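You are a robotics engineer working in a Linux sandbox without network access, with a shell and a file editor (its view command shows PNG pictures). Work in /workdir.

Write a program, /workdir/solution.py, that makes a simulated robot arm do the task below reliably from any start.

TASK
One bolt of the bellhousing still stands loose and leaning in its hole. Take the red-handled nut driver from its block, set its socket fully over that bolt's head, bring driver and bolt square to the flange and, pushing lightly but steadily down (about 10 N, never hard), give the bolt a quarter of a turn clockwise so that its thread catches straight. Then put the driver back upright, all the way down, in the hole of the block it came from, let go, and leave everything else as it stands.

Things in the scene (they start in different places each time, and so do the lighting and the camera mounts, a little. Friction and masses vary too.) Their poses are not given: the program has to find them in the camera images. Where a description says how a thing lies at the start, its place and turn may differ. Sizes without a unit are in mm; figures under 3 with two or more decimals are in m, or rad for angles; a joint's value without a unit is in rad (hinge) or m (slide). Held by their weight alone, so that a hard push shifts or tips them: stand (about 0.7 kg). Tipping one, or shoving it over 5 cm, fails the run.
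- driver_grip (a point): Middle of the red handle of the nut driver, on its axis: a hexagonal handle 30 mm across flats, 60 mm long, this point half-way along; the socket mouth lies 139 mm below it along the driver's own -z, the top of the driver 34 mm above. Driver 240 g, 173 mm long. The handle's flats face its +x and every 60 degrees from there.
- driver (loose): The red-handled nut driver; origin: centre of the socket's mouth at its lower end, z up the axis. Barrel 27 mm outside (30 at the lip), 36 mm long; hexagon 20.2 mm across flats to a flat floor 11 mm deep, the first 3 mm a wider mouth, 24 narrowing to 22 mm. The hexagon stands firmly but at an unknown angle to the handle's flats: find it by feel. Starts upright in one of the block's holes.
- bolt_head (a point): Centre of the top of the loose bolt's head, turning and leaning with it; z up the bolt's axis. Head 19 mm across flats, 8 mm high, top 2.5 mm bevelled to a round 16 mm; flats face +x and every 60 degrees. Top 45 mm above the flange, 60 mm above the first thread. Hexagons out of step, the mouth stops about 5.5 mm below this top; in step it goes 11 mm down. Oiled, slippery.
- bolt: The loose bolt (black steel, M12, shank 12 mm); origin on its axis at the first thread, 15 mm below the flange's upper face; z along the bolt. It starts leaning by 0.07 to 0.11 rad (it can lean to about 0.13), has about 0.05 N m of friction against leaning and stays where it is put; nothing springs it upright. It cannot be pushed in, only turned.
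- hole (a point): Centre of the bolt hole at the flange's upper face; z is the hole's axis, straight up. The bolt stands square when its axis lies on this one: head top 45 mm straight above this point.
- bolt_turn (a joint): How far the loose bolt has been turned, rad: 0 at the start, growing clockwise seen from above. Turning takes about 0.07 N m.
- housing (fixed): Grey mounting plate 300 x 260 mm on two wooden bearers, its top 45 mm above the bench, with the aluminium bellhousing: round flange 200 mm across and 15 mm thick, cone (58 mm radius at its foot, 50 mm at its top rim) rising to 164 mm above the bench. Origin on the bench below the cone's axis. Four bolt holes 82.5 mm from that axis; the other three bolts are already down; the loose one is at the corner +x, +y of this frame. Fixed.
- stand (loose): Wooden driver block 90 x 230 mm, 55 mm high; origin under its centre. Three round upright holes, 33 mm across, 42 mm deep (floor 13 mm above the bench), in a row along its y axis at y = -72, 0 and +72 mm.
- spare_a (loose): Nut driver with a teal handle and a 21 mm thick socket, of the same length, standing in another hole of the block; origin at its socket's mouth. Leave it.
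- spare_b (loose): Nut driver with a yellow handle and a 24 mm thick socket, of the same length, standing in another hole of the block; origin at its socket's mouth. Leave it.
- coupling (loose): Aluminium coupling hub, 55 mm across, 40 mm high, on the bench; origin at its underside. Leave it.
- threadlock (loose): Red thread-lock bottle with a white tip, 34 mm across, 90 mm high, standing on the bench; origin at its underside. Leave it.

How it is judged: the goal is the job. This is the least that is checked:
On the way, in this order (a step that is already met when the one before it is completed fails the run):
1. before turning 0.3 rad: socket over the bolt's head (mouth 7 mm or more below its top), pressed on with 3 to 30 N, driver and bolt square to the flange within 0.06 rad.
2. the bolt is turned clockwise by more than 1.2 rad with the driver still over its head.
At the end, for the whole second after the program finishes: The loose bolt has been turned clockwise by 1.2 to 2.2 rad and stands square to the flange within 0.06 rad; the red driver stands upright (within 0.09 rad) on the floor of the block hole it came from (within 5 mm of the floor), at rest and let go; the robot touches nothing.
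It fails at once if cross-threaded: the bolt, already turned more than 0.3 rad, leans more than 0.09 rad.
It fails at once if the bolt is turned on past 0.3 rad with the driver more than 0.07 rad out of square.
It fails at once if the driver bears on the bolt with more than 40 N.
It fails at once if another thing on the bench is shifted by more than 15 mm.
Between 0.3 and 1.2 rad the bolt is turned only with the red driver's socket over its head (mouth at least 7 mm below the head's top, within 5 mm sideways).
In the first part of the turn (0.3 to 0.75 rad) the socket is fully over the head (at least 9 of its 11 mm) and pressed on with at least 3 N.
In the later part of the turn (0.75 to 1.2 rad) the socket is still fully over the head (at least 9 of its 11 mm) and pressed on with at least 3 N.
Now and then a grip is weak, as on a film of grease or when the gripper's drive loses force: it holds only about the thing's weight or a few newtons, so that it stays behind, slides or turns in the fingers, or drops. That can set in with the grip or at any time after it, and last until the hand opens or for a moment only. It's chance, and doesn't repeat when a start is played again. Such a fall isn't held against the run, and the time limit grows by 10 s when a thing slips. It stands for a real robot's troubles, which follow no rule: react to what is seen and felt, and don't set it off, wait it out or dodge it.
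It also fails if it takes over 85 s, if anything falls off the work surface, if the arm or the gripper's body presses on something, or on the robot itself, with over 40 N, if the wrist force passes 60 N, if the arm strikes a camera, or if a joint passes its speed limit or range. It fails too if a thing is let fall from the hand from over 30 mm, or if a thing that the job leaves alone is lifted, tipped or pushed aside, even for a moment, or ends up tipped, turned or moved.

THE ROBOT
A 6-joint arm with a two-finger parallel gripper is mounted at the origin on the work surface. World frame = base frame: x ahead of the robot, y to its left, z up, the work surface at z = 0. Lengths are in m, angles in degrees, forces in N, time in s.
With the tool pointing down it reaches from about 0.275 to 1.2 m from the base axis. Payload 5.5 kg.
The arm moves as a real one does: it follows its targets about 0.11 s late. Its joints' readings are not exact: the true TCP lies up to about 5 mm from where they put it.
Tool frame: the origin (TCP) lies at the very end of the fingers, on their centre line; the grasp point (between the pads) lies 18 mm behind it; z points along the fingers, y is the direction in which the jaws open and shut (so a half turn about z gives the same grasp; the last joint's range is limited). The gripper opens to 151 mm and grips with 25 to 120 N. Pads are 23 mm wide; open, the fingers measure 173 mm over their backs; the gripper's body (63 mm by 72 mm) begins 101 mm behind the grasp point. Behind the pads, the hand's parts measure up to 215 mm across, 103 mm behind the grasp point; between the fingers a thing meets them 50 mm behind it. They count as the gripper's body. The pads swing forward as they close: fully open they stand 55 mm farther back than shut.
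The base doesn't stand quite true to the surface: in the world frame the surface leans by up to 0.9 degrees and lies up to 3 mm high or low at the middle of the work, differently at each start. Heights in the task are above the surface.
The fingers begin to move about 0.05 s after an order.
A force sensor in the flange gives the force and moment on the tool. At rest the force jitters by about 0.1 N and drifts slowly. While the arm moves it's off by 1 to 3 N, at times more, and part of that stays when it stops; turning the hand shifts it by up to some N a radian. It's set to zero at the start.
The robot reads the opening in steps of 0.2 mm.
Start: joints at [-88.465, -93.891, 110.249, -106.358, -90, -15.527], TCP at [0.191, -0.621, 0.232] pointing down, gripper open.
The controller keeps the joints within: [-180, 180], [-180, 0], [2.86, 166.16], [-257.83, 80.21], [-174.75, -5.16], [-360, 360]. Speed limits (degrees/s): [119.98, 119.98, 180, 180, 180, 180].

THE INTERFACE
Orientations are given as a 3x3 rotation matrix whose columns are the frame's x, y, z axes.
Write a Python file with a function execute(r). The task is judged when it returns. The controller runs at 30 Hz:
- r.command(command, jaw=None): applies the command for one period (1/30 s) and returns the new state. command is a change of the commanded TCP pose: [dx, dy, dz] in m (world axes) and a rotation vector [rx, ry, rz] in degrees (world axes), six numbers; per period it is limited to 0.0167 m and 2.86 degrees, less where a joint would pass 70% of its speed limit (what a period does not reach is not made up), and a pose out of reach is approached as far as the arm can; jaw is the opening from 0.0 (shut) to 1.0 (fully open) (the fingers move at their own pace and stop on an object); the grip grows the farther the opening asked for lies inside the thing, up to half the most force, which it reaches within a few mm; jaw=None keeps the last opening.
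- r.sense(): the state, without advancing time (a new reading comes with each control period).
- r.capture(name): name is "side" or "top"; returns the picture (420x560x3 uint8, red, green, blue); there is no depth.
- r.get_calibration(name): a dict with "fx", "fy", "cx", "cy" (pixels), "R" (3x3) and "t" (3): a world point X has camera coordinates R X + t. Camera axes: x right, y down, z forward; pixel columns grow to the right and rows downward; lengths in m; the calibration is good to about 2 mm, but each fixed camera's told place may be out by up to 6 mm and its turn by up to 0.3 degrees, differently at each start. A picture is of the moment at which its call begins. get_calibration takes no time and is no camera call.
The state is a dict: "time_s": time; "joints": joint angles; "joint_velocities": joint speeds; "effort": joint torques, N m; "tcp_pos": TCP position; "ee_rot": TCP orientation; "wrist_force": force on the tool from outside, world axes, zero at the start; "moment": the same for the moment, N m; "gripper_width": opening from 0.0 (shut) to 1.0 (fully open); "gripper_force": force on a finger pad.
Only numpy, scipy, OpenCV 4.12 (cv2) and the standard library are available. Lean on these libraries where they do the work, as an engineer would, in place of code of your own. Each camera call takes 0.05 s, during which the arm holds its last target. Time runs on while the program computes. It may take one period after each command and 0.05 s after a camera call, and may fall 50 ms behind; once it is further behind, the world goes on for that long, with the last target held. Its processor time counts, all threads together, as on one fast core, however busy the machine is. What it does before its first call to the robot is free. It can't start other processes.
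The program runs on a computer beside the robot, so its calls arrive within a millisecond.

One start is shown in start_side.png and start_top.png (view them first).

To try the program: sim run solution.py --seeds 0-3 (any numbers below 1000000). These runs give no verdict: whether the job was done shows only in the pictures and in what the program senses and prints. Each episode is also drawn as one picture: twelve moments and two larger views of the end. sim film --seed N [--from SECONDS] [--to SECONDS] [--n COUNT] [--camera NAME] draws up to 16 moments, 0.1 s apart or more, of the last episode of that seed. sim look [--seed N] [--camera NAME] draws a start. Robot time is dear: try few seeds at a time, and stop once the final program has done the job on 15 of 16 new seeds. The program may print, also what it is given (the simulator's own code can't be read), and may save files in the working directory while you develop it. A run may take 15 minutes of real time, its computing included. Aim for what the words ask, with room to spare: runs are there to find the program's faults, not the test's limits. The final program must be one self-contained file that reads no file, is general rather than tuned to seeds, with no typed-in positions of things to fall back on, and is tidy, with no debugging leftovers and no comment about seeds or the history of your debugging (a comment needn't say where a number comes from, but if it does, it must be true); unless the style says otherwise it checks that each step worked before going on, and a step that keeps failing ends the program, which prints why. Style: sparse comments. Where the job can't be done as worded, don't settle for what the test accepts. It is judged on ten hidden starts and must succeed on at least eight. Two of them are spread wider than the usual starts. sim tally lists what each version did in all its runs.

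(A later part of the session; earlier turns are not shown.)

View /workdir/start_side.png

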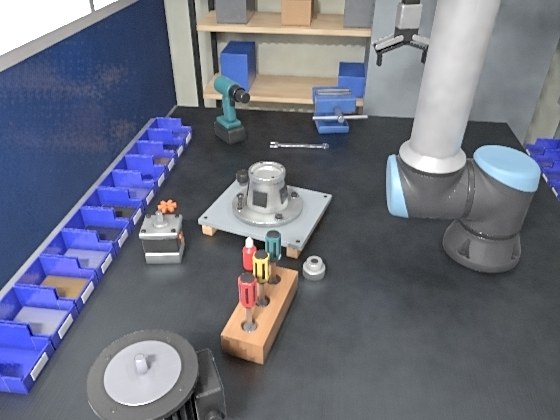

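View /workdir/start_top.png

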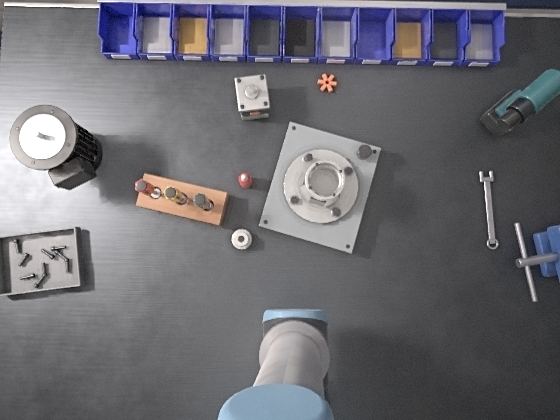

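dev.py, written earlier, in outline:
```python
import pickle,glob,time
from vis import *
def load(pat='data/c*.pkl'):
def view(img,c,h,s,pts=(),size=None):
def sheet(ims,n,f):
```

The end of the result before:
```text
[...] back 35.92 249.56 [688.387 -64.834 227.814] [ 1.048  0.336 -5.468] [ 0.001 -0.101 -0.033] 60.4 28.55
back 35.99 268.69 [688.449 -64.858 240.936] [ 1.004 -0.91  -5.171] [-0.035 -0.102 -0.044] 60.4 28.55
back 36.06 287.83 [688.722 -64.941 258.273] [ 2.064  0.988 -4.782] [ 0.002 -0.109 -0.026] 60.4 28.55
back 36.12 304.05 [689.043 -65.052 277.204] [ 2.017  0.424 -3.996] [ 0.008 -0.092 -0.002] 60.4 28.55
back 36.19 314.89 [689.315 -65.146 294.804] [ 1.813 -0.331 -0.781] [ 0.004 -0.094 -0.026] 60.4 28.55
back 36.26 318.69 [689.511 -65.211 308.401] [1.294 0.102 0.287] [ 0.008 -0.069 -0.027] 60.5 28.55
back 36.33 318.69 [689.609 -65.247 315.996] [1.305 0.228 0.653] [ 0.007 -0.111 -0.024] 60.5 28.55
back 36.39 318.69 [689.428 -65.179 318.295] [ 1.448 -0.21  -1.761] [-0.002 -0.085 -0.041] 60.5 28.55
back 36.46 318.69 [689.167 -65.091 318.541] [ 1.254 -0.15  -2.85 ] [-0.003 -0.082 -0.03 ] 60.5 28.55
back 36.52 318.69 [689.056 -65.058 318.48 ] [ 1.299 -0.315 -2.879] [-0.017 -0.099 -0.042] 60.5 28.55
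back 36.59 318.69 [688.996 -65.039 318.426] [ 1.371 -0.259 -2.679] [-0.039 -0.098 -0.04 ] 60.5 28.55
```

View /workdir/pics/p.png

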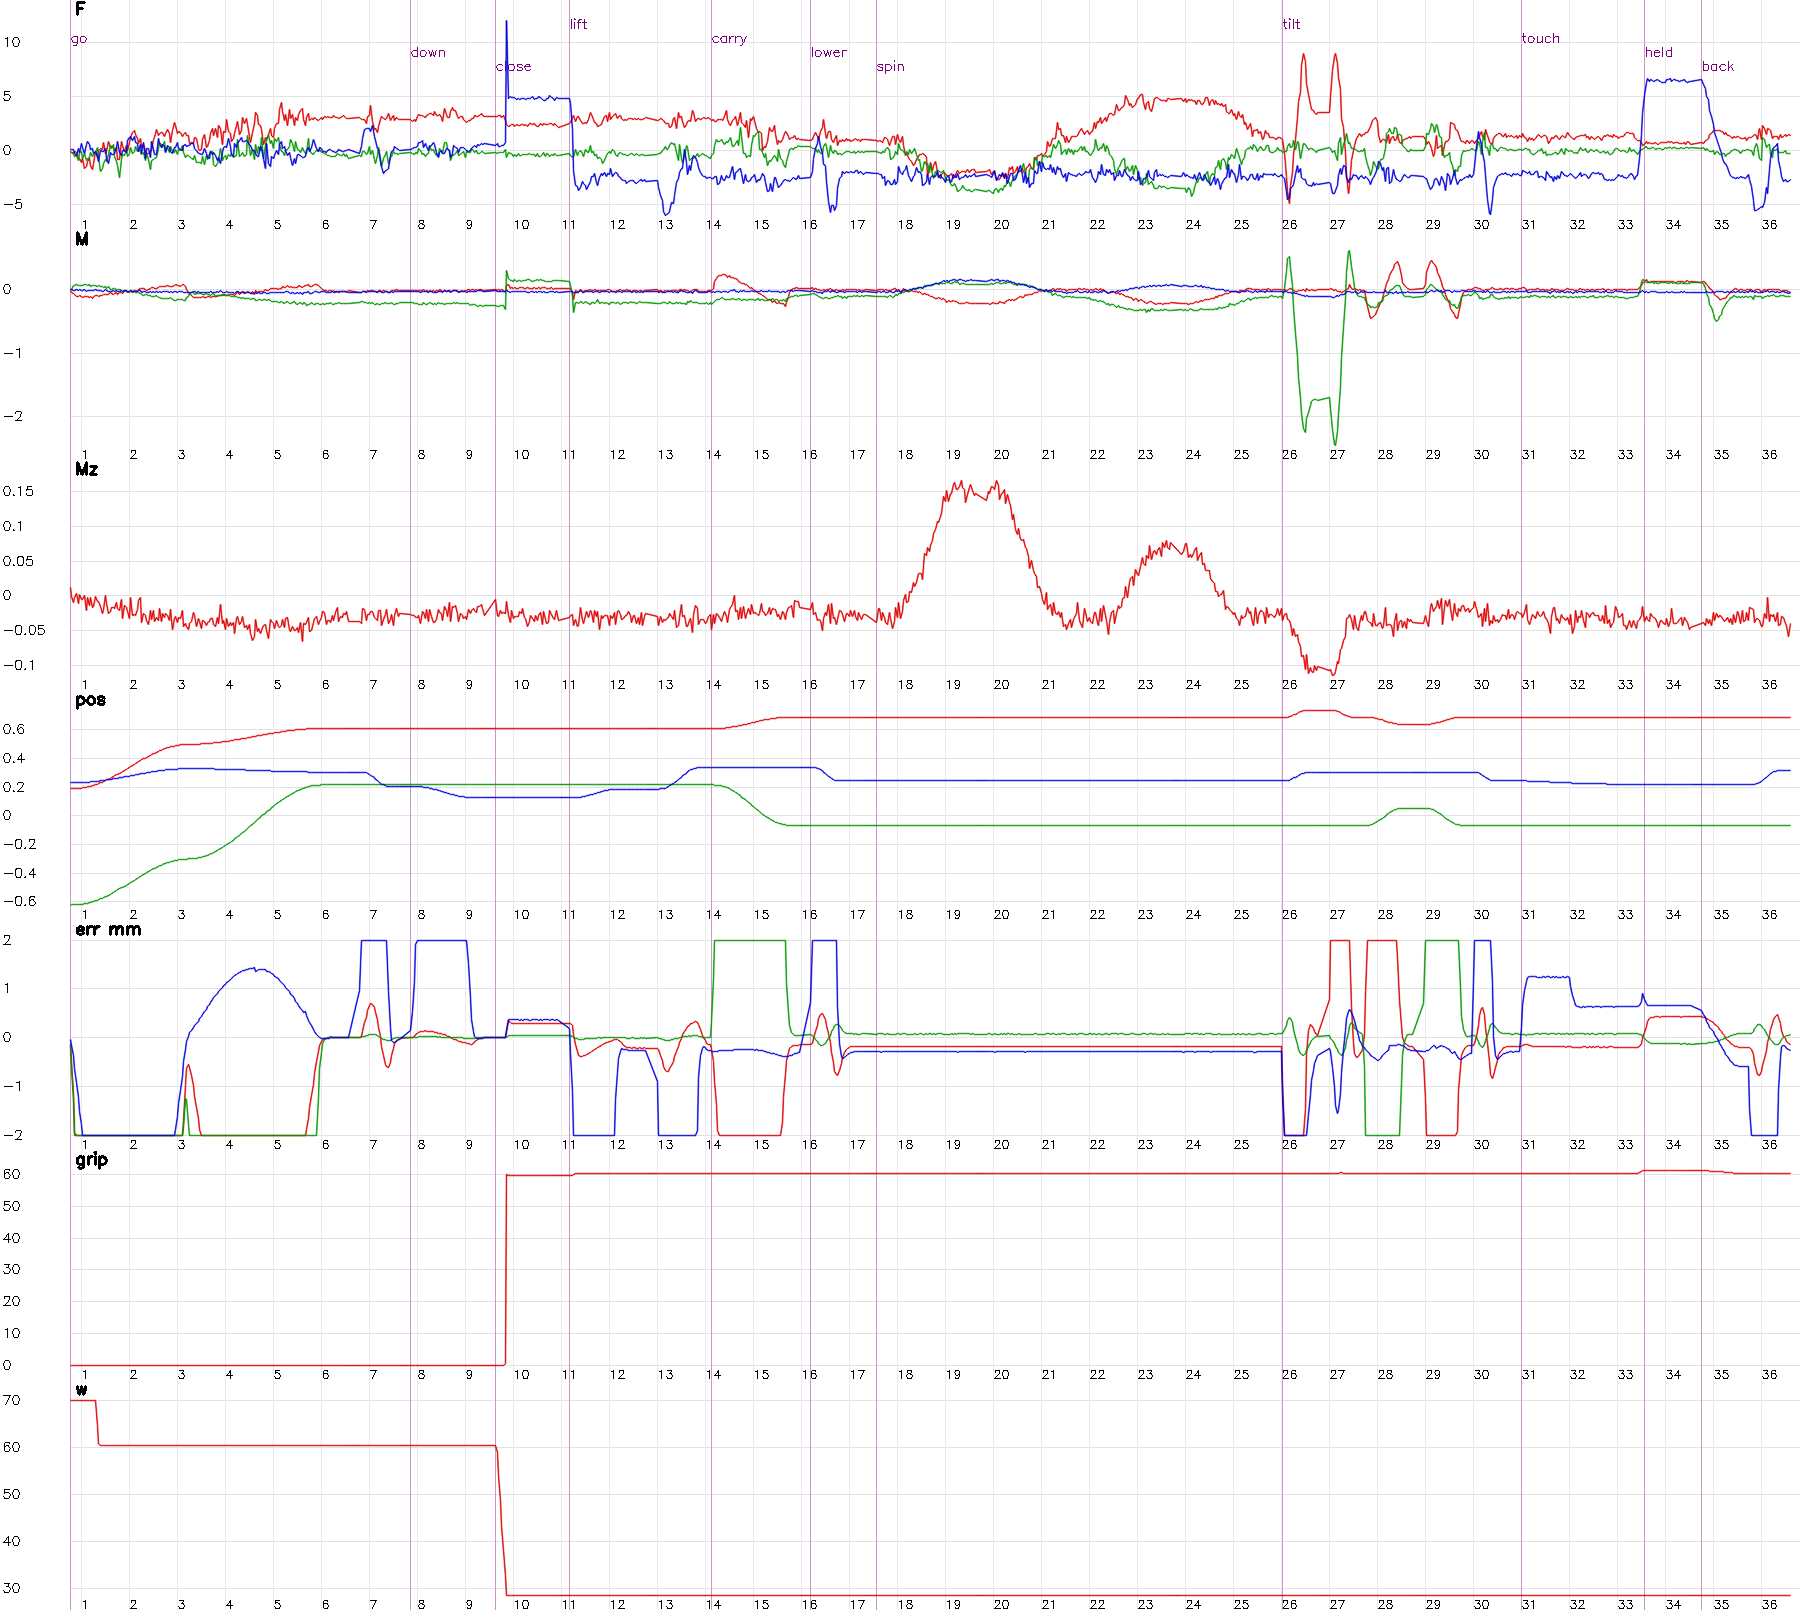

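```bash
cd /workdir; cat > t8.py <<'E'
from dev import *
log,pics,cal=pickle.load(open('ex1.pkl','rb'))
cams={n:Camera(n,cal[n]) for n in cal}
ims=[];dif=[]
for n,tag in(('side','lift'),('side','over'),('side','near0'),('side','near90'),('side','tilt'),('top','tilt')):
    _,s,d=[p for p in pics if p[0]==tag][0];im=cv2.imdecode(d[n],1).astype(np.float32);bg=cv2.imdecode(pics[0][2][n],1).astype(np.float32)
    print(np.median(im[300:,:100]/bg[300:,:100]))
    u,v=np.mgrid[.075:-.135:-.00025,-.04:.04:.00025]
    ax=-s['ee_rot'][:,2];e=unit(cams[n].pos-s['tcp_pos']);rt=unit(np.cross(ax,e))
    uv=cams[n].project(s['tcp_pos']+u[...,None]*ax+v[...,None]*rt).astype(np.float32)
    a=cv2.remap(im,uv,None,cv2.INTER_CUBIC);b=cv2.remap(bg,uv,None,cv2.INTER_CUBIC)
    a=np.clip(a,0,255)[...,::-1].astype(np.uint8).copy()
    dif.append(np.dstack([np.clip(np.linalg.norm(a[...,::-1]-b,axis=2)*3,0,255).astype(np.uint8)]*3))
    for y in range(20,840,40): cv2.line(a,(0,y),(15,y),(0,255,255));cv2.putText(a,str(round(75-y/4)),(17,y+4),0,.4,(0,255,255))
    for x in range(0,320,40): cv2.line(a,(x,825),(x,840),(0,255,255))
    ims.append(a)
sheet(ims+dif,6,'t')
E
python3 t8.py
```

View /workdir/pics/t.png

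```text
nan
nan
nan
nan
nan
0.875
/workdir/t8.py:7: RuntimeWarning: invalid value encountered in divide
  print(np.median(im[300:,:100]/bg[300:,:100]))
/workdir/t8.py:7: RuntimeWarning: divide by zero encountered in divide
  print(np.median(im[300:,:100]/bg[300:,:100]))
```

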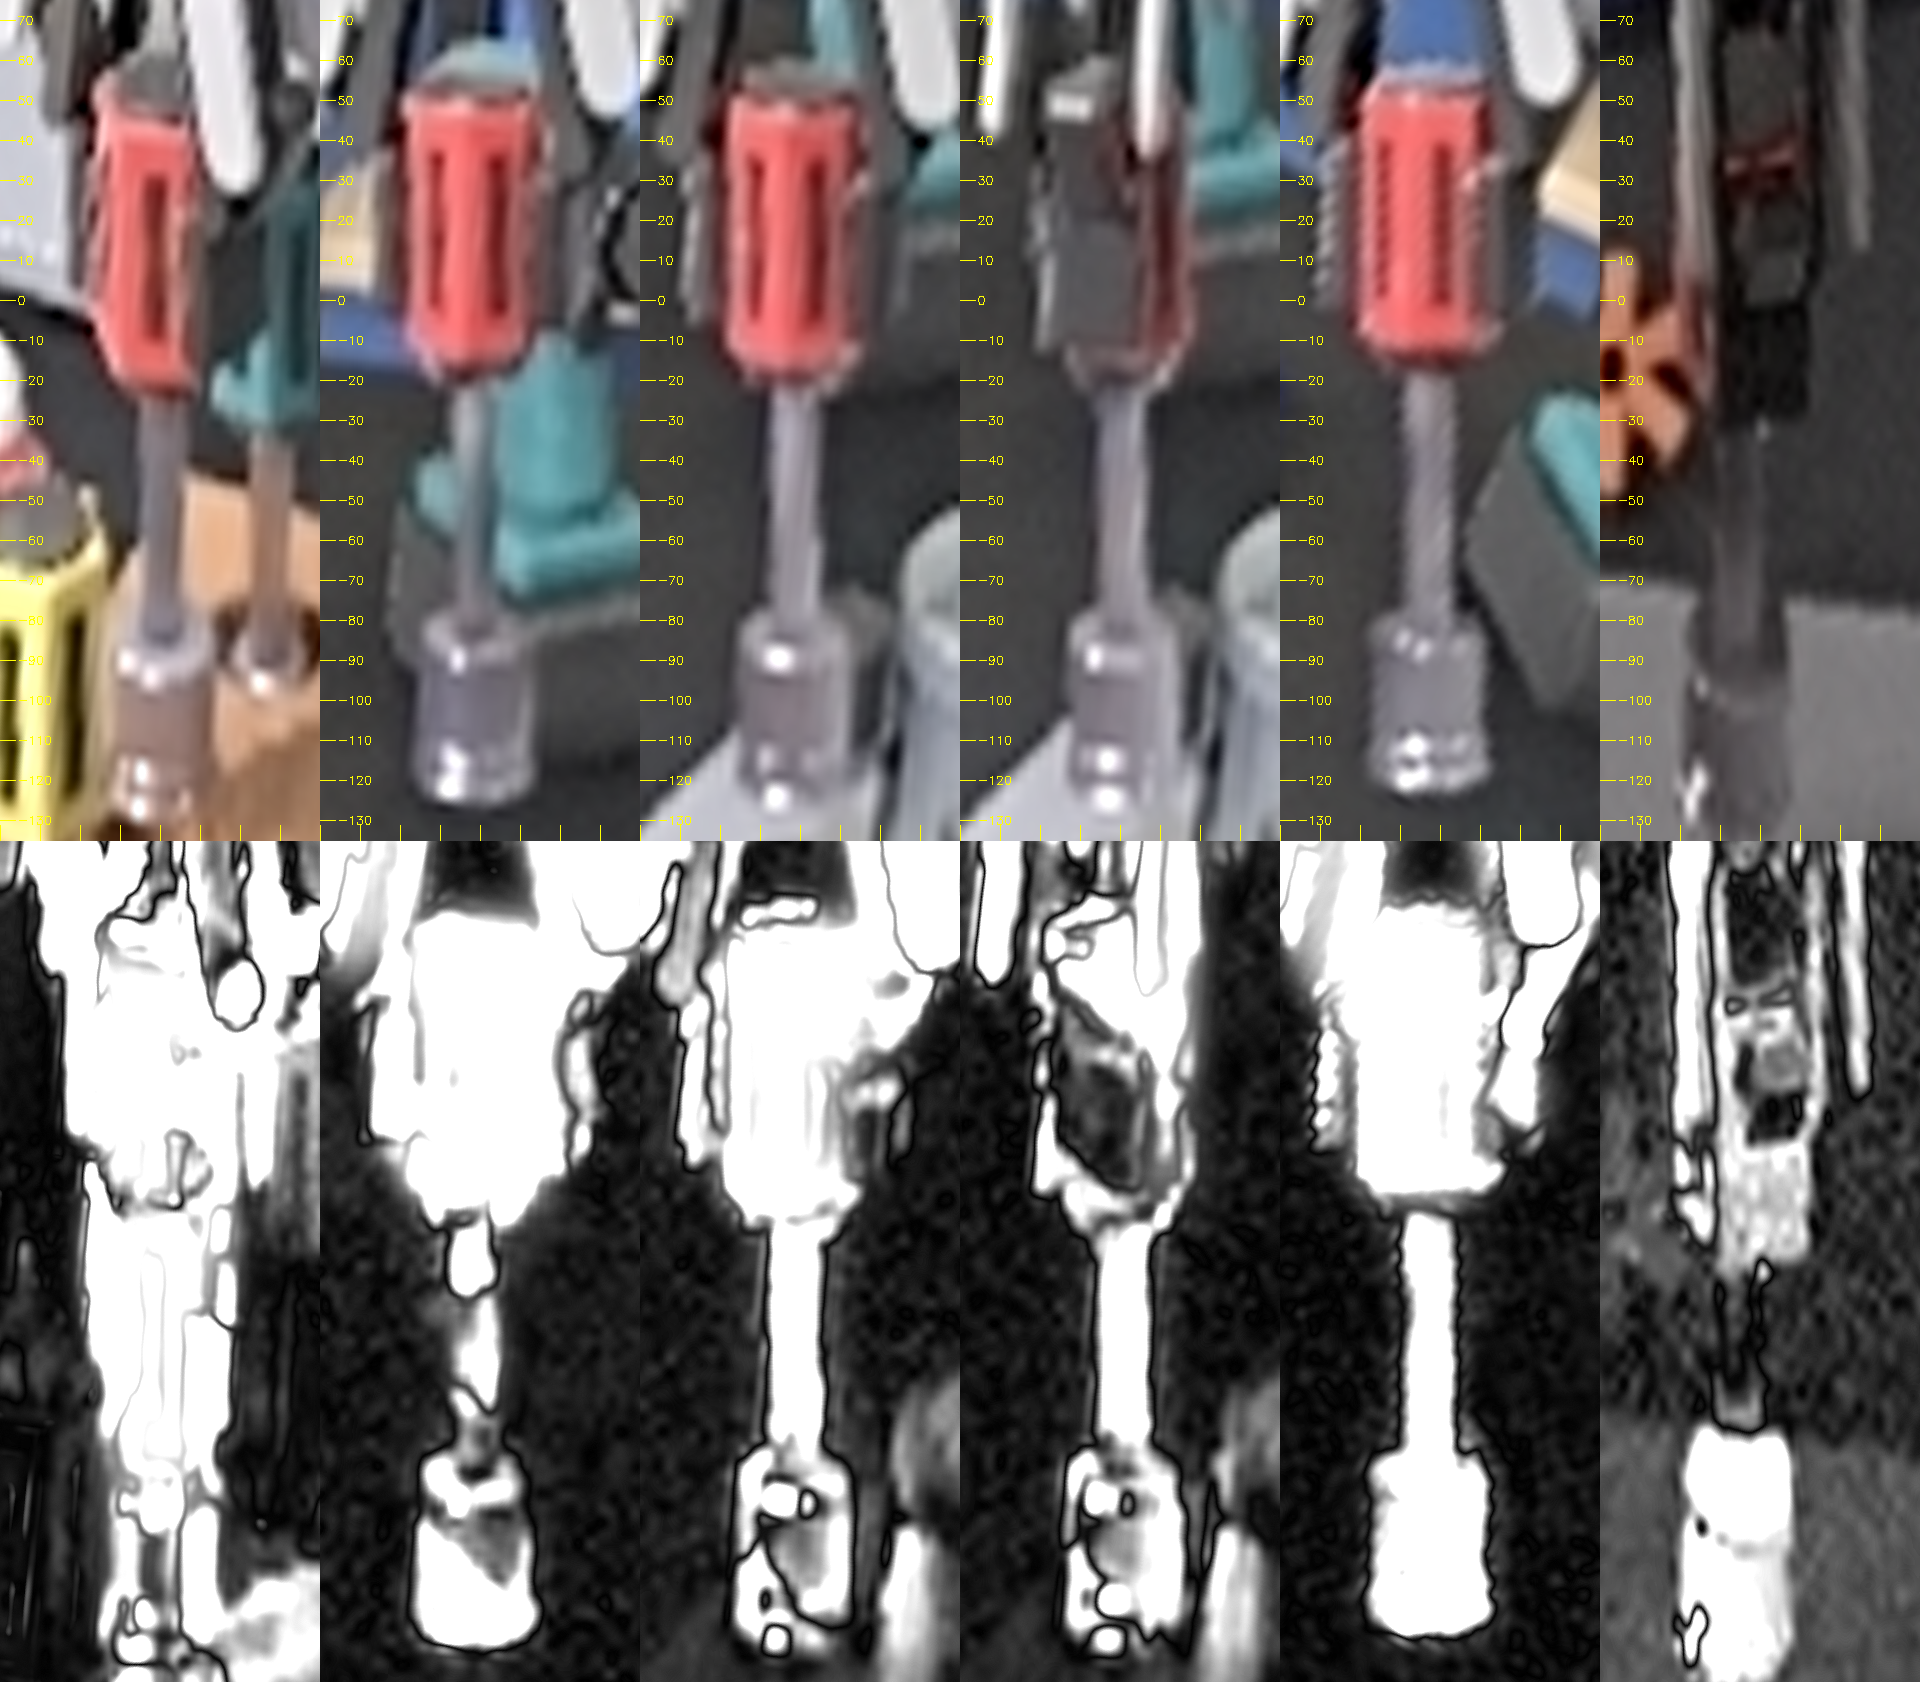

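```bash
cd /workdir; cat > p1_base.py <<'E'
"""Start the loose bellhousing bolt a quarter turn with the red nut driver, then put the driver back."""
import cv2
import numpy as np
from scipy.optimize import least_squares
from scipy.spatial.transform import Rotation

UP = np.array([0.0, 0.0, 1.0])
DT = 1 / 30

# Housing frame
PLATE = np.array([[0.15, -0.13, 0.045], [0.15, 0.13, 0.045], [-0.15, 0.13, 0.045], [-0.15, -0.13, 0.045]])
RIM = np.array([0.0, 0.0, 0.164])
RIM_RADIUS = 0.050
HOLE = np.array([0.0825 / np.sqrt(2), 0.0825 / np.sqrt(2), 0.060])
PIVOT = HOLE - 0.015 * UP
HEAD = HOLE + 0.045 * UP

# Block frame
BLOCK = np.array([[x, y, z] for x in (-0.045, 0.045) for y in (-0.115, 0.115) for z in (0.0, 0.055)])
BLOCK_HOLES = (-0.072, 0.0, 0.072)
BLOCK_FLOOR = 0.013
BLOCK_HOLE_DEPTH = 0.042

# Driver, along its axis from the socket's mouth
DRIVER_LENGTH = 0.173
HANDLE_MIDDLE = 0.139
GRIP_AT = 0.117
SOCKET_DEPTH = 0.011

JAW_SPAN = 0.151


class Failure(Exception):
    """A step failed for good."""


def rot(vector):
    return cv2.Rodrigues(np.asarray(vector, float))[0]


def rot_z(angle):
    return rot(angle * UP)


def rotvec(matrix):
    return Rotation.from_matrix(matrix).as_rotvec()


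def unit(v):
    return v / np.linalg.norm(v, axis=-1, keepdims=True)


def heading(v):
    return np.arctan2(v[1], v[0])


def wrap(angle, period):
    return (angle + period / 2) % period - period / 2


def frame(pose):
    """A pose is x, y, z, yaw and the lean about world x and y."""
    return rot([pose[4], pose[5], 0]) @ rot_z(pose[3])


def place(pose, pts):
    return np.asarray(pts) @ frame(pose).T + pose[:3]


def pointing_down(yaw):
    """Tool orientation with the jaws moving along the heading yaw."""
    return rot_z(yaw) @ np.array([[0.0, -1, 0], [-1, 0, 0], [0, 0, -1]])


E
cat > p2_vis.py <<'E'
# ---------------------------------------------------------------- image measurement

class Camera:
    def __init__(self, R, t, focal, centre):
        self.R, self.t, self.focal, self.centre = R, t, focal, centre
        self.pos = -R.T @ t

    @classmethod
    def told(cls, cal):
        return cls(np.array(cal["R"]), np.array(cal["t"]), np.array([cal["fx"], cal["fy"]]),
                   np.array([cal["cx"], cal["cy"]]))

    def moved(self, change):
        R = self.R @ rot(change[3:])
        return Camera(R, -R @ (self.pos + change[:3]), self.focal, self.centre)

    def project(self, pts):
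        q = np.asarray(pts) @ self.R.T + self.t
        return q[..., :2] / q[..., 2:] * self.focal + self.centre

    def on_plane(self, uv, z):
        xy = (np.asarray(uv, float) - self.centre) / self.focal
        ray = np.concatenate([xy, np.ones_like(xy[..., :1])], -1) @ self.R
        return self.pos + ray * (z - self.pos[2]) / ray[..., 2:]


def sample(img, uv):
    uv = np.asarray(uv, np.float32)
    out = cv2.remap(img, uv.reshape(-1, uv.shape[-2], 2), None, cv2.INTER_LINEAR, borderMode=cv2.BORDER_REPLICATE)
    return out.reshape(uv.shape[:-1] + img.shape[2:])


def paleness(img):
    return np.log(img.min(2) + 10)


def woodness(img):
    r, g, b = np.moveaxis(img, 2, 0)
    return np.clip(np.minimum(r - b, 3 * np.minimum(r - g, g - b)) / (r + 20), 0, 0.4)


def redness(img):
    r, g, b = np.moveaxis(img, 2, 0)
    return np.clip((r - g - 1.5 * abs(g - b)) / (r + 20), 0, 0.5)


def warmth(img):
    return img[..., 0] - 0.5 * (img[..., 1] + img[..., 2])


# An outline is (points, tangents, signs), anticlockwise as seen; sign +1: brighter inside, -1: darker, 0: either.

def circle(centre, radius, n, sign=0):
    a = np.arange(n) * 2 * np.pi / n
    out = np.stack([np.cos(a), np.sin(a), 0 * a], 1)
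    return centre + radius * out, np.cross(UP, out), np.full(n, sign)


def segment(a, b, spacing, sign=0):
    n = max(1, round(np.linalg.norm(b - a) / spacing))
    return a + (np.arange(n)[:, None] + 0.5) / n * (b - a), np.tile(unit(b - a), (n, 1)), np.full(n, sign)


def join(outlines):
    return tuple(np.concatenate(p) for p in zip(*outlines))


def select(outline, keep):
    return tuple(p[keep] for p in outline)


def silhouette(uv, corners, spacing, sign=0):
    """Outline of the convex body whose corners are seen at uv."""
    ring = corners[cv2.convexHull(uv.astype(np.float32), clockwise=True, returnPoints=False)[:, 0]]
    return join([segment(a, b, spacing, sign) for a, b in zip(ring, np.roll(ring, -1, 0))])


def posed(outline, pose):
    return place(pose, outline[0]), outline[1] @ frame(pose).T, outline[2]


def image_normals(cam, outline):
    uv = cam.project(outline[0])
    along = unit(cam.project(outline[0] + 1e-3 * outline[1]) - uv)
    return uv, along, np.stack([-along[:, 1], along[:, 0]], 1)


def step_size(diff, sign, colour):
    return np.linalg.norm(diff, axis=-1) if colour else np.where(sign == 0, abs(diff), sign * diff)


def best_offset(cam, img, outline, strong, offsets):
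    """The offset in space that puts most of the outline on edges."""
    uv, _, normal = image_normals(cam, outline)
    middle = outline[0].mean(0)
    uv = uv + (cam.project(middle + offsets) - cam.project(middle))[:, None]
    diff = sample(img, uv - 0.8 * normal) - sample(img, uv + 0.8 * normal)
    return offsets[np.tanh(step_size(diff, outline[2], img.ndim == 3) / strong).mean(1).argmax()]


def offsets_across(cam, reach, step):
    a, b = np.mgrid[-reach:reach + 1e-9:step, -reach:reach + 1e-9:step].reshape(2, -1, 1)
    return a * cam.R[0] + b * cam.R[1]


def find_edges(cam, img, outline, reach):
    uv, along, normal = image_normals(cam, outline)
    s = np.arange(-reach - 0.75, reach + 0.76, 0.25)
    line = uv[:, None] + s[:, None] * normal[:, None]
    profile = sum(sample(img, line + k * along[:, None]) for k in (-0.6, 0, 0.6)) / 3
    slope, s = step_size(profile[:, :-4] - profile[:, 4:], outline[2][:, None], img.ndim == 3), s[2:-2]
    i = (slope * np.exp(-0.5 * (s / reach) ** 2)).argmax(1)
    peak = slope[np.arange(len(i)), i]
    w = np.clip(slope - 0.5 * peak[:, None], 0, None) * (abs(s - s[i][:, None]) <= 1) + 1e-9
    return uv + ((w * s).sum(1) / w.sum(1))[:, None] * normal, normal, peak


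def fit_outlines(views, prior, sigma, start=None, reaches=(2.5, 2, 1.5)):
    """Fit parameters to edges. A view is (camera, image, parameters -> outline, size of a strong edge).

    Returns the parameters and the share of outline points that lie on an edge."""
    prior, sigma = np.asarray(prior, float), np.asarray(sigma, float)
    z = np.zeros(len(prior)) if start is None else (start - prior) / sigma
    for reach in reaches:
        edges = [find_edges(cam, img, model(prior + z * sigma), reach) for cam, img, model, _ in views]
        weight = np.concatenate([np.clip(e[2] / v[3], 0, 1) for e, v in zip(edges, views)])

        def errors(z):
            return np.concatenate([((cam.project(model(prior + z * sigma)[0]) - uv) * normal).sum(1)
                                   for (cam, _, model, _), (uv, normal, _) in zip(views, edges)])

        e = errors(z)
        J = np.stack([(errors(z + 0.01 * d) - e) / 0.01 for d in np.eye(len(z))], 1)
        step = np.zeros(len(z))
        for _ in range(10):
            w = 4 * weight / (1 + ((e + J @ step) / (0.25 * reach)) ** 2)
            step = -np.linalg.solve(J.T @ (w[:, None] * J) + np.eye(len(z)), J.T @ (w * e) + z)
        z = z + step
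    return prior + z * sigma, np.mean((abs(errors(z)) < 0.7) & (weight > 0.3))


def find_rectangle(cam, score, z, size, step=0.005):
    """Pose of the level rectangle that stands out most in the score image."""
    xs, ys = np.arange(0.15, 1.0, step), np.arange(-0.7, 0.75, step)
    grid = np.stack(np.meshgrid(xs, ys, [z], indexing="ij"), -1)[:, :, 0]
    flat = sample(cv2.GaussianBlur(score, (0, 0), 0.8), cam.project(grid))
    n = int(np.hypot(*size) / 2 / step) + 4
    u, v = np.mgrid[-n:n + 1, -n:n + 1] * step
    found = []
    for yaw in np.radians(np.arange(-90, 90, 3)):
        c, s = np.cos(yaw), np.sin(yaw)
        d = np.maximum(abs(c * u + s * v) - size[0] / 2, abs(c * v - s * u) - size[1] / 2)
        inner, outer = (d < 0) & (d > -0.014), (d > 0) & (d < 0.014)
        fit = cv2.filter2D(flat, -1, (inner / inner.sum() - outer / outer.sum()).astype(np.float32))
        _, best, _, (j, i) = cv2.minMaxLoc(fit)
        found.append((best, xs[i], ys[j], 0.0, yaw, 0.0, 0.0))
    return np.array(max(found)[1:])


def fit_pose(cam, img, outline, strong, pose, sigma):
    start = pose.copy()
    start[:3] += best_offset(cam, img, posed(outline, pose), strong, offsets_across(cam, 0.024, 0.0015))
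    return fit_outlines([(cam, img, lambda p: posed(outline, p), strong)], pose, sigma, start, (3, 2, 2, 1.5))


def housing_outline(cam, pose):
    eye = (cam.pos - pose[:3]) @ frame(pose)
    parts = [circle(RIM, RIM_RADIUS, 30), circle(HOLE[2] * UP, 0.1, 50)]
    for a, b in zip(PLATE, np.roll(PLATE, -1, 0)):
        parts.append(circle(a - 0.015 * np.sign(a) * [1, 1, 0], 0.005, 12, -1))
        if np.cross(b - a, UP) @ (eye - a) < 0:
            parts.append(segment(a, b, 0.009, 1))
        elif a[1] == b[1]:
            # Of a near side the lower edge shows, but only between the bearers.
            inset = 0.06 * unit(b - a)
            parts.append(segment(a + inset - 0.015 * UP, b - inset - 0.015 * UP, 0.009, 1))
    outline = join(parts)
    cone = np.vstack([circle(RIM, RIM_RADIUS, 16)[0], circle(HOLE[2] * UP, 0.06, 16)[0]])
    cone = cv2.convexHull(cam.project(place(pose, cone)).astype(np.float32))
    clear = [cv2.pointPolygonTest(cone, tuple(p), True) < -1 for p in cam.project(place(pose, outline[0]))]
    return select(outline, np.array(clear) | (outline[0][:, 2] == RIM[2]))


def find_lean(cam, img, pose):
    """Offset of the dark bolt head from its upright place, in the housing frame."""
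    ring = circle(HEAD - 0.004 * UP, 0.0103, 36, -1)
    outward = np.cross(ring[1], UP)
    foot = unit((cam.on_plane(cam.project(place(pose, HOLE)), pose[2] + HEAD[2]) - place(pose, HEAD)) @ frame(pose))
    ring = select(ring, outward @ foot < 0.75)

    def model(lean):
        return posed((ring[0] + [*lean, 0], *ring[1:]), pose)

    leans = np.vstack([circle(np.zeros(3), radius, 32)[0] for radius in (0.004, 0.005, 0.006, 0.007)])
    start = best_offset(cam, img, model([0, 0]), 0.4, leans) @ frame(pose)
    lean, share = fit_outlines([(cam, img, model, 0.3)], start[:2], [0.002, 0.002], reaches=(1.5, 1.5))
    return np.array([*lean, 0]), share


def flats_heading(cam, img, cap):
    """Heading of a flat of the upright handle, from the dark stripe along each flat."""
    eye = unit((cam.pos - cap) * [1, 1, 0])
    s = np.arange(-0.013, 0.0131, 0.0005)
    arc = cap + s[:, None] * np.cross(UP, eye) + np.sqrt(0.016 ** 2 - s ** 2)[:, None] * eye
    rows = arc - np.arange(0.016, 0.034, 0.002)[:, None, None] * UP
    profile = sample(np.log(img[..., 0] + 10), cam.project(rows)).mean(0)
    found = []
    for angle in np.radians(np.arange(-30, 30)):
        for shift in np.arange(-3, 4) * 0.0005:
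            stripes = sum(np.cos(a) * np.exp(-0.5 * ((s - shift - 0.0152 * np.sin(a)) / 0.002) ** 2)
                          for a in angle + np.radians([-60, 0, 60]))
            found.append((-np.corrcoef(stripes, profile)[0, 1] - 0.03 * (shift / 0.001) ** 2, angle))
    return heading(eye) + max(found)[1]


def find_cap(cam, img, guess, reach):
    """Centre of the dark cap on top of the red handle."""
    def model(p):
        return circle(p, 0.0125, 24, -1)

    img = warmth(img)
    start = guess + best_offset(cam, img, model(guess), 20, offsets_across(cam, reach, 0.001))
    return fit_outlines([(cam, img, model, 15)], start, [0.002] * 3, reaches=(2, 1.5))[0]


class Scene:
    """Where things are, in the frame of the arm's own readings."""

    def __init__(self, cams, images):
        self.told, self.images = cams, images
        self.sightings = {name: {} for name in cams}
        self.find_housing()
        self.find_block()
        self.adjust()

    def find_housing(self):
        pose = find_rectangle(self.told["top"], paleness(self.images["top"]), 0.045, (0.3, 0.26))
        for name, yaw_sigma in (("top", 0.03), ("side", 0.005)):
            cam, img = self.told[name], paleness(self.images[name])
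            pose, share = fit_pose(cam, img, housing_outline(cam, pose), 0.15, pose,
                                   [0.008, 0.008, 0.006, yaw_sigma, 0.008, 0.008])
            if share < 0.45:
                raise Failure(f"the {name} camera does not show the housing")
            self.sightings[name]["housing"] = cam.project(place(pose, np.vstack([PLATE, RIM])))
            if name == "top":
                self.lean, share = find_lean(cam, img, pose)
                if share < 0.4:
                    raise Failure("the loose bolt's head is not to be seen")
                self.housing = pose

    def find_block(self):
        pose = find_rectangle(self.told["top"], woodness(self.images["top"]), 0.045, (0.09, 0.23))
        pose[4:] = self.housing[4:]
        poses, red = {}, np.zeros(3)
        for name, yaw_sigma in (("top", 0.03), ("side", 0.005)):
            cam, img = self.told[name], self.images[name]
            outline = silhouette(cam.project(place(pose, BLOCK)), BLOCK, 0.008, 1)
            pose, share = fit_pose(cam, img[..., 0] - img[..., 2], outline, 15, pose,
                                   [0.008, 0.008, 0.004, yaw_sigma, 0.003, 0.003])
            if name == "top" and share < 0.5:
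                raise Failure("the driver block is not to be seen")
            poses[name] = pose
            handles = [place(pose, circle(np.array([0, y, 0.172]), 0.012, 16)[0]) for y in BLOCK_HOLES]
            red += sample(redness(img), cam.project(handles)).mean(1)
        if red.max() < 0.15:
            raise Failure("no red driver stands in the block")
        self.slot = np.array([0, BLOCK_HOLES[red.argmax()], BLOCK_FLOOR])
        for name, cam in self.told.items():
            cap = find_cap(cam, self.images[name], place(poses[name], self.slot + DRIVER_LENGTH * UP), 0.004)
            self.sightings[name]["cap"] = cam.project(cap)
            if name == "side":
                self.flats = flats_heading(cam, self.images[name], cap)
        self.block = poses["top"]
        self.cap = place(self.block, self.slot + DRIVER_LENGTH * UP)

    def adjust(self, rim=None):
        """Reconcile both cameras with each other and, once it is felt, with the rim's true place."""
        def cameras(x):
            return {name: cam.moved(x[9 + 6 * i:15 + 6 * i]) for i, (name, cam) in enumerate(self.told.items())}

        def errors(x):
            housing, cap = x[:6], x[6:9]
            height = (cap - housing[:3]) @ frame(housing)[:, 2] - BLOCK_FLOOR - DRIVER_LENGTH
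            out = [x[9:] / np.tile([0.003] * 3 + [0.0025] * 3, 2), housing[4:] / 0.007,
                   [housing[2] / 0.004, height / 0.0015]]
            for name, cam in cameras(x).items():
                seen = self.sightings[name]
                out.append((cam.project(place(housing, np.vstack([PLATE, RIM]))) - seen["housing"]).ravel() / 0.25)
                out.append((cam.project(cap) - seen["cap"]) / 0.7)
            if rim is not None:
                out.append((place(housing, RIM) - rim) / 0.0001)
            return np.concatenate(out)

        x = least_squares(errors, np.r_[self.housing, self.cap, np.zeros(12)], method="lm").x
        self.housing, self.cap, self.cams = x[:6], x[6:9], cameras(x)
        self.level = rot([x[4], x[5], 0])
        self.up = self.level[:, 2]


E
cat > p3_arm.py <<'E'
# ---------------------------------------------------------------- arm

class Arm:
    """Keeps the commanded pose and moves it smoothly."""

    def __init__(self, robot):
        self.robot = robot
        self.state = robot.sense()
        self.pos, self.R = np.array(self.state["tcp_pos"]), np.array(self.state["ee_rot"])
        self.jaw = None
        self.zero = np.zeros(6)

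    @property
    def tcp(self):
        return np.array(self.state["tcp_pos"])

    @property
    def tool(self):
        return np.array(self.state["ee_rot"])

    @property
    def width(self):
        return self.state["gripper_width"] * JAW_SPAN

    @property
    def wrench(self):
        return np.r_[self.state["wrist_force"], self.state["moment"]] - self.zero

    def side_force(self, beyond_tcp=0.0):
        """Sideways force on the tool, from the moment, which is much the cleaner signal."""
        return np.cross(self.wrench[3:], self.tool[:, 2]) / (0.27 + beyond_tcp)

    def picture(self, name, count=1):
        return np.mean([self.robot.capture(name) for _ in range(count)], 0, dtype=np.float32)

    def open_to(self, width):
        self.jaw = float(np.clip(width / JAW_SPAN, 0, 1))

    def step(self, pos=None, R=None):
        pos, R = self.pos if pos is None else pos, self.R if R is None else R
        self.state = self.robot.command(np.r_[pos - self.pos, np.degrees(rotvec(R @ self.R.T))], self.jaw)
        self.pos, self.R = np.array(pos), R

    def wait(self, seconds):
        for _ in range(round(seconds / DT)):
            self.step()

    def settle(self):
        """Come to rest, and make up whatever the controller's limits have cut from the way."""
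        self.wait(0.27)
        if np.linalg.norm(self.tcp - self.pos) > 0.002 or np.linalg.norm(rotvec(self.R @ self.tool.T)) > 0.005:
            self.wait(0.2)
            pos, R = self.pos, self.R
            self.pos, self.R = self.tcp, self.tool
            self.move(pos, R, speed=0.1)
            self.wait(0.27)

    def tare(self, periods=5):
        readings = []
        for _ in range(periods):
            self.step()
            readings.append(self.wrench)
        self.zero = self.zero + np.mean(readings, 0)

    def move(self, pos=None, R=None, speed=0.42, accel=1.2, until=None):
        """Straight move with gentle ramps. True if the condition `until` ended it."""
        p0, R0 = self.pos, self.R
        way = np.zeros(3) if pos is None else pos - p0
        turn = np.zeros(3) if R is None else rotvec(R @ R0.T)
        length, angle = np.linalg.norm(way), np.linalg.norm(turn)
        cruise = max(length / speed, angle / 1.35, DT)
        ramp = max(length / accel, angle / 4.0) / cruise
        if ramp > cruise:
            cruise = ramp = np.sqrt(ramp * cruise)
        rate = np.convolve(np.ones(int(np.ceil(cruise / DT))), np.ones(int(ramp / DT) + 1))
        for u in np.cumsum(rate) / rate.sum():
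            self.step(p0 + u * way, rot(u * turn) @ R0)
            if until is not None and until():
                return True
        return False

    def touch(self, direction, reach):
        """Feel for a surface with the fingertips; returns where the TCP meets it."""
        def felt():
            return self.wrench[2] > 2.5 or np.linalg.norm(self.side_force()) > 0.8

        self.wait(0.2)
        self.tare(3)
        if not self.move(self.pos + reach * direction, speed=0.018, accel=0.12, until=felt):
            raise Failure("the fingers did not meet the housing where the cameras put it")
        self.move(self.tcp + 0.0006 * direction)
        self.wait(0.2)
        return self.tcp


E
cat > rec.py <<'E'
import pickle,os,hashlib,builtins
import numpy as np, cv2
class Rec:
    def __init__(s,r):
        s.r=r;s.log=[];s.pics=[];s.tag='';s.notes={}
        s.cal={n:r.get_calibration(n) for n in('top','side')}
        s.name=hashlib.md5(np.array(s.cal['top']['t']).tobytes()).hexdigest()[:5]
        s.cmd=np.array(r.sense()['tcp_pos'])
        print('LOG',s.name)
    def command(s,c,jaw=None):
        st=s.r.command(c,jaw);s.cmd=s.cmd+c[:3];s.log.append(dict(st,cmd=s.cmd,tag=s.tag,jaw=jaw));return st
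    def sense(s): return s.r.sense()
    def capture(s,n):
        st=s.r.sense();im=s.r.capture(n);s.pics.append((n,s.tag,st,im));return im
    def get_calibration(s,n): return s.cal[n]
    def save(s):
        os.makedirs('/workdir/logs',exist_ok=True)
        pickle.dump(dict(log=s.log,pics=s.pics[:80],cal=s.cal,notes=s.notes),open('/workdir/logs/%s.pkl'%s.name,'wb'))
E
cat p1_base.py p2_vis.py p3_arm.py > core.py
cat > t9.py <<'E'
from dev import *
from core import *
np.set_printoptions(suppress=True,linewidth=200,precision=1)
ims=[];i2=[]
for f in sorted(glob.glob('data/c*.pkl')):
    d=pickle.load(open(f,'rb'));t=time.time()
    S=Scene({n:Camera.told(d[n+'_cal']) for n in('top','side')},{n:np.mean(d[n],0,dtype=np.float32) for n in('top','side')})
    print(S.housing*1e3,S.cap*1e3,S.lean*1e3,round(np.linalg.norm(S.lean)*1e3,1),round(np.degrees(S.flats)),round(time.time()-t,2))
    for n,L in(('top',ims),('side',i2)):
        c=S.cams[n];P=np.vstack([circle(HEAD+S.lean-.004*UP,.0103,20)[0],circle(HOLE,.006,10)[0]])
        L.append(view(S.images[n],c.project(place(S.housing,HEAD-.02*UP)),16,10,[c.project(place(S.housing,P))]))
sheet(ims+i2,6,'t')
E
python3 t9.py
```

View /workdir/pics/t.png

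```text
[ 446.  -248.4   -0.7 -485.3   -0.1    1.8] [463.8 411.3 186.9] [ 1.1 -4.4  0. ] 4.5 89 0.7
[ 610.9 -203.5   -2.5  450.1   -0.9   11.9] [568.9 398.2 183.4] [ 2.5 -3.3  0. ] 4.1 107 0.68
[ 582.2 -107.    -1.2 -422.2   -6.5    7.5] [604.  137.8 182.9] [-3.4 -4.1  0. ] 5.3 119 0.58
[ 501.3 -297.5    0.4   80.7   -2.3  -10.8] [455.1 415.3 184.3] [-1.8 -4.7  0. ] 5.0 108 0.48
[ 577.2 -214.1   -0.8 -408.8    1.4   -6.7] [637.7 247.  188.9] [ 1.1 -5.   0. ] 5.2 89 0.52
[ 518.  -117.7    0.3 -273.7    0.5   -7. ] [495.4 314.6 187. ] [-0.8 -3.7  0. ] 3.8 95 0.47
[ 615.1  -86.6    1.9 -123.5   -7.5    2.2] [559.  151.6 186.4] [-1.9 -4.4  0. ] 4.8 78 0.48
[ 622.4 -109.7   -3.1 -218.6    2.7   -1.5] [608.4 217.3 184. ] [ 1.3 -4.8  0. ] 4.9 91 0.5
[ 573.1 -197.     1.4  286.8   -6.8    4.4] [558.3 320.  183.8] [-1.4 -3.9  0. ] 4.2 111 0.49
[ 615.6 -130.4   -2.7  278.2   -6.3    7.6] [482.3 357.5 181.1] [ 2.2 -4.5  0. ] 5.0 119 0.52
[ 464.9 -228.3    0.1 -470.8  -10.    -3.3] [533.1 474.8 179.7] [-0.6 -5.1  0. ] 5.2 90 0.57
[ 595.2 -227.7   -3.7 -352.9   -1.5    7.4] [450.9 236.8 183.4] [-0.9 -4.5  0. ] 4.6 71 0.54
```

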